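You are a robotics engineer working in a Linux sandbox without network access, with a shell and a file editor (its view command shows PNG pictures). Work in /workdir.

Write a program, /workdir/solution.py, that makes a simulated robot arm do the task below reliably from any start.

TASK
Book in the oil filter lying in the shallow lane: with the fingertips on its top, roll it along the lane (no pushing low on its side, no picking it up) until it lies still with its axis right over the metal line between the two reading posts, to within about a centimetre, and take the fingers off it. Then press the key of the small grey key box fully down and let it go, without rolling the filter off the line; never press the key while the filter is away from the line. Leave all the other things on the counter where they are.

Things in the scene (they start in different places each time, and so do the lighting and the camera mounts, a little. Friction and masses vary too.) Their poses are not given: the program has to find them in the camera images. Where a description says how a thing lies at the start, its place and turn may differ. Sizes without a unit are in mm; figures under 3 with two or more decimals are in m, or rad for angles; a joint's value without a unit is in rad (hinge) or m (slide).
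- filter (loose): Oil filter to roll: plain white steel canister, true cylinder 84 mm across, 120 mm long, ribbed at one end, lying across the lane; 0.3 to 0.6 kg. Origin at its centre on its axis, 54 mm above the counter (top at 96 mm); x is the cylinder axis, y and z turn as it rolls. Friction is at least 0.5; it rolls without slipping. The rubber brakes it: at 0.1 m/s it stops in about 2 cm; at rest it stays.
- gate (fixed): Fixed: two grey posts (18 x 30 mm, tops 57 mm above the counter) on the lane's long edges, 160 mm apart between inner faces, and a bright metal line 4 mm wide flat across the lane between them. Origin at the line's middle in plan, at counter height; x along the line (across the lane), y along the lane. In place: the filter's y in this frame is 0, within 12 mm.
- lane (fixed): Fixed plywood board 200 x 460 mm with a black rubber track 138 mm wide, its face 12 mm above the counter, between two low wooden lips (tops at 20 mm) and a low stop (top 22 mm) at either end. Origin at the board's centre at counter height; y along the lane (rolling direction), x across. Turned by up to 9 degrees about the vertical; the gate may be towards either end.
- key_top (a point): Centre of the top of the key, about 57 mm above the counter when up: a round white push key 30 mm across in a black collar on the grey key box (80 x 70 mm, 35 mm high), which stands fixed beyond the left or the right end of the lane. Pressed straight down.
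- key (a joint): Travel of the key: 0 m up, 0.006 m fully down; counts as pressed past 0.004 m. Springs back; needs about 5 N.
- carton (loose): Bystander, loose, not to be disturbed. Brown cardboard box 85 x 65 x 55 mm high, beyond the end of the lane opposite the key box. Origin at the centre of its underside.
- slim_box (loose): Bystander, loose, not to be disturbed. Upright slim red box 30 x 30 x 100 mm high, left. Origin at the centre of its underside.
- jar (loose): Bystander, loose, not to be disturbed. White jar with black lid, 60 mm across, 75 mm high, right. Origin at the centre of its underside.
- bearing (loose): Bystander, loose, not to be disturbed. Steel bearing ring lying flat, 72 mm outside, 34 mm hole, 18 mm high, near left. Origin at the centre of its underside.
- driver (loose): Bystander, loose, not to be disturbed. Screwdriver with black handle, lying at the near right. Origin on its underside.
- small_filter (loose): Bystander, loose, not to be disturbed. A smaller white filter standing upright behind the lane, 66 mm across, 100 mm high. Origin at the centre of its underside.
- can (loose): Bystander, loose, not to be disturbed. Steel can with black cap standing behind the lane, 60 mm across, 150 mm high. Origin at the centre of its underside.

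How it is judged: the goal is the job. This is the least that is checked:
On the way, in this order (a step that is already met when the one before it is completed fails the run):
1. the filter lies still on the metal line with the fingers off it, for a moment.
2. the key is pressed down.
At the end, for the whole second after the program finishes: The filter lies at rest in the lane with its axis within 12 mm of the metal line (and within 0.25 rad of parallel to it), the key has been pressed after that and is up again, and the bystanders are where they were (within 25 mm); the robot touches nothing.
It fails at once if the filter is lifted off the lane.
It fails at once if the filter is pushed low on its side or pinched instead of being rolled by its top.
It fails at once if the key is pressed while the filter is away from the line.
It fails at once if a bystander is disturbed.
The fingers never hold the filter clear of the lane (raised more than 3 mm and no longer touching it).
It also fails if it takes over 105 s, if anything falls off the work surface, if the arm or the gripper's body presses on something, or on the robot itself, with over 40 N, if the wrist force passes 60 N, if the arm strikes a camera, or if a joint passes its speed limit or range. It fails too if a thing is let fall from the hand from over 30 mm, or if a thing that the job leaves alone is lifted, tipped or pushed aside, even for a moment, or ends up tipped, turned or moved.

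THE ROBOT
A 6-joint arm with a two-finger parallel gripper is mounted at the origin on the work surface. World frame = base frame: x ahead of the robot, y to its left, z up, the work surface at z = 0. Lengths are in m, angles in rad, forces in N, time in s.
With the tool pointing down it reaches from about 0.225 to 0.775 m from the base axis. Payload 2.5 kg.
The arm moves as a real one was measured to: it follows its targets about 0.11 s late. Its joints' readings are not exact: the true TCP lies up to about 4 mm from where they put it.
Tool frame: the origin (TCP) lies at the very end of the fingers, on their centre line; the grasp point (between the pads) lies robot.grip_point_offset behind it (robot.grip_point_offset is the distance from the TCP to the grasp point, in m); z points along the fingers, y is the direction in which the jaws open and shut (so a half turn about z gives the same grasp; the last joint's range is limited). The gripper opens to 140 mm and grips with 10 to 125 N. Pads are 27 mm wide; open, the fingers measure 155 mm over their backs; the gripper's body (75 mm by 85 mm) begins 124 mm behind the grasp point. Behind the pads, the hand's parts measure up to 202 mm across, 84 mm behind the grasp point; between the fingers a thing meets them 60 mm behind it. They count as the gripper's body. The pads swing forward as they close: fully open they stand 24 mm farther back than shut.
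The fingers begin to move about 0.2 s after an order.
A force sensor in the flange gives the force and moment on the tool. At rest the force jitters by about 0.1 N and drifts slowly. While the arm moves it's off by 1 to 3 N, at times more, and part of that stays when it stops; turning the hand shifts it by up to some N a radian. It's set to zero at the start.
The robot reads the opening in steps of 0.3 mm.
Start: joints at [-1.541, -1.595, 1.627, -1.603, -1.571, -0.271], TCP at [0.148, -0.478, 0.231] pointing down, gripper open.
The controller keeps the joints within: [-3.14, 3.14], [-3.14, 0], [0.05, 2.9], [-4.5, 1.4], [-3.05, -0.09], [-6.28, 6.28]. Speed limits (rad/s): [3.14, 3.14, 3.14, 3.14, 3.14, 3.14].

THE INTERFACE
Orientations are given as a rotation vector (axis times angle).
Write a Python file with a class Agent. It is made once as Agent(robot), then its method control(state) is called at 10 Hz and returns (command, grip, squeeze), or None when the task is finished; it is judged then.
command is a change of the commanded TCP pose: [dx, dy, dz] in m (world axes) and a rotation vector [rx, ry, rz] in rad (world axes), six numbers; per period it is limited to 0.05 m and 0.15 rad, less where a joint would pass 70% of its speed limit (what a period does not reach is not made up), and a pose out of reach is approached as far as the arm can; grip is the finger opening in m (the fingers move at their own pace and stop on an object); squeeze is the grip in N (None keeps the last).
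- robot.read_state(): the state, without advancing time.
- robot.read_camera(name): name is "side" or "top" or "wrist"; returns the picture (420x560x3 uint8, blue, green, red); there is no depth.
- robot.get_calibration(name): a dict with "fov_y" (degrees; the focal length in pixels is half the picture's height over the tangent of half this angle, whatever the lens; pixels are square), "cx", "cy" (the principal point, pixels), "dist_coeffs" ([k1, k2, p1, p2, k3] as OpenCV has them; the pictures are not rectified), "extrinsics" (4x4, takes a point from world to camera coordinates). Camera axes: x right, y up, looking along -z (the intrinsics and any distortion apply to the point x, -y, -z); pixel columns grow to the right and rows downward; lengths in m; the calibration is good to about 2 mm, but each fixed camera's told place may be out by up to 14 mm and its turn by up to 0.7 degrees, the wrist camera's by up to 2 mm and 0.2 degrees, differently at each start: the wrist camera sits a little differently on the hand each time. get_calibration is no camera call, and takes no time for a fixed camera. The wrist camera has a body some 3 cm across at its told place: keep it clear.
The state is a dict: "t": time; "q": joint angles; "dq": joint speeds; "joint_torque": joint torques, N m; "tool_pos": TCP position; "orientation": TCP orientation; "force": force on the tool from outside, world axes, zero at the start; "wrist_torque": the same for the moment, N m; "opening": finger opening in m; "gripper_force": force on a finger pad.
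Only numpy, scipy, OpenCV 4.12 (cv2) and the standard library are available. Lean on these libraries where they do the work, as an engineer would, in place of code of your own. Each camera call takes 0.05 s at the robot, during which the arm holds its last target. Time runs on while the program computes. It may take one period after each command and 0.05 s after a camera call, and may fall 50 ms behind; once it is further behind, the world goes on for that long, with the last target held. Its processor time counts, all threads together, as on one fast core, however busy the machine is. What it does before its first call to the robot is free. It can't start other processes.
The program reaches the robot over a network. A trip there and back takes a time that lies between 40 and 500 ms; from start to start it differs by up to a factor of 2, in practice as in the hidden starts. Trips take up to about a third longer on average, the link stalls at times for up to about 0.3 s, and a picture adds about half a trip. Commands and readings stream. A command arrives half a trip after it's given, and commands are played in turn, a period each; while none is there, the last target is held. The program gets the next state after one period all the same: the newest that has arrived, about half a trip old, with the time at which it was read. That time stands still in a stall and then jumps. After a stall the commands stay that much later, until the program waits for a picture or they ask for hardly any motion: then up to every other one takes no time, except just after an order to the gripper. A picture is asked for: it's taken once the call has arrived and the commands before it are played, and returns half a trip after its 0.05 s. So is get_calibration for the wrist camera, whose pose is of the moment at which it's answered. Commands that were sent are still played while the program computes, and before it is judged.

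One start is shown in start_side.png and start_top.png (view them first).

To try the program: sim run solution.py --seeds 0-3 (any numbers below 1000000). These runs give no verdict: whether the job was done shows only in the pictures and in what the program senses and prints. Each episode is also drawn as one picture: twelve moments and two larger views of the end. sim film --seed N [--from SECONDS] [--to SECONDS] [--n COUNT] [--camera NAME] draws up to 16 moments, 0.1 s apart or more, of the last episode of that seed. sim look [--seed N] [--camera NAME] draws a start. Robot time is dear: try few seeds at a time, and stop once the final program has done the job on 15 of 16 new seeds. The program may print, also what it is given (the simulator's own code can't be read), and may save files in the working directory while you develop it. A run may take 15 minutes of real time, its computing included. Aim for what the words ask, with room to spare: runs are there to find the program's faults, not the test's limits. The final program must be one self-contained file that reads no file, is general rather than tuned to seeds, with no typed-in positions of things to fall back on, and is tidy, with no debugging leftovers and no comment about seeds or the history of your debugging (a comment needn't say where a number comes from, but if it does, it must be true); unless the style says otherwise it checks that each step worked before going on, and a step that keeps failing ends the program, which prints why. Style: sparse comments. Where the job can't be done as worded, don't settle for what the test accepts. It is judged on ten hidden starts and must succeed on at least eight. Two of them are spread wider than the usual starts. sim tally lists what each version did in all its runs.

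View /workdir/start_side.png

View /workdir/start_top.png

```bash
cd /workdir; ls -la; sim --help; sim run --help; sim look --help; sim film --help; nproc; python3 -V
```

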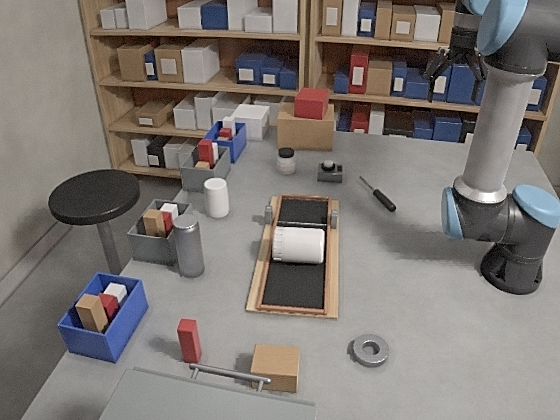

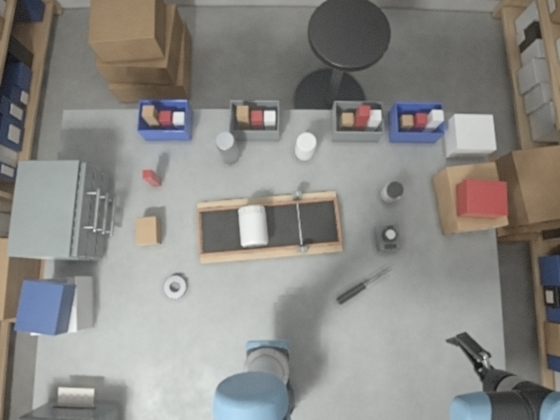

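```text
total 656
drwxr-xr-x  3 agent agent   4096 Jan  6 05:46 .
drwxr-xr-x 23 root  root    4096 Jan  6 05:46 ..
drwxr-xr-x  2 agent agent   4096 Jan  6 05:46 pics
-rw-r--r--  1 agent agent 375338 Jan  1  1970 start_side.png
-rw-r--r--  1 agent agent 279712 Jan  1  1970 start_top.png
usage: sim [-h] {run,look,film,tally} ...

positional arguments:
  {run,look,film,tally}

options:
  -h, --help            show this help message and exit
usage: sim run [-h] [--seeds SEEDS] [--film] program

positional arguments:
  program

options:
  -h, --help     show this help message and exit
  --seeds SEEDS
  --film
usage: sim look [-h] [--seed SEED] [--camera CAMERA]

options:
  -h, --help       show this help message and exit
  --seed SEED
  --camera CAMERA
usage: sim film [-h] [--seed SEED] [--from START] [--to STOP] [--n N]
                [--camera CAMERA]

options:
  -h, --help       show this help message and exit
  --seed SEED
  --from START
  --to STOP
  --n N
  --camera CAMERA
4
Python 3.13.15
```

```bash
cd /workdir; for s in 0 1 2 3 4 5; do sim look --seed $s --camera top; done; sim look --seed 0 --camera wrist; sim look --seed 0; ls -la pics; python3 -c "import cv2,scipy,numpy;print(cv2.__version__,scipy.__version__,numpy.__version__)"
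```

```text
picture: /workdir/pics/look_1.png
picture: /workdir/pics/look_2.png
picture: /workdir/pics/look_3.png
picture: /workdir/pics/look_4.png
picture: /workdir/pics/look_5.png
picture: /workdir/pics/look_6.png
picture: /workdir/pics/look_7.png
picture: /workdir/pics/look_8.png
total 2360
drwxr-xr-x 2 agent agent   4096 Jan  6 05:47 .
drwxr-xr-x 3 agent agent   4096 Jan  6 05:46 ..
-rw-r--r-- 1 agent agent 287189 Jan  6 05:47 look_1.png
-rw-r--r-- 1 agent agent 287423 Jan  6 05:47 look_2.png
-rw-r--r-- 1 agent agent 292896 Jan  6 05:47 look_3.png
-rw-r--r-- 1 agent agent 288264 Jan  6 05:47 look_4.png
-rw-r--r-- 1 agent agent 289243 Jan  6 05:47 look_5.png
-rw-r--r-- 1 agent agent 289031 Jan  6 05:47 look_6.png
-rw-r--r-- 1 agent agent 277884 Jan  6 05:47 look_7.png
-rw-r--r-- 1 agent agent 377290 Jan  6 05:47 look_8.png
4.12.0 1.16.1 2.3.5
```

```bash
cd /workdir; python3 -c "
import cv2,numpy as np
im=[cv2.imread(f'pics/look_{i}.png') for i in range(1,9)]
print([i.shape for i in im])
cv2.imwrite('m.png',np.vstack([np.hstack(im[0:3]),np.hstack(im[3:6]),np.hstack(im[6:8]+[im[7]*0])]))"
```

View /workdir/m.png

```text
[(420, 560, 3), (420, 560, 3), (420, 560, 3), (420, 560, 3), (420, 560, 3), (420, 560, 3), (420, 560, 3), (420, 560, 3)]
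```

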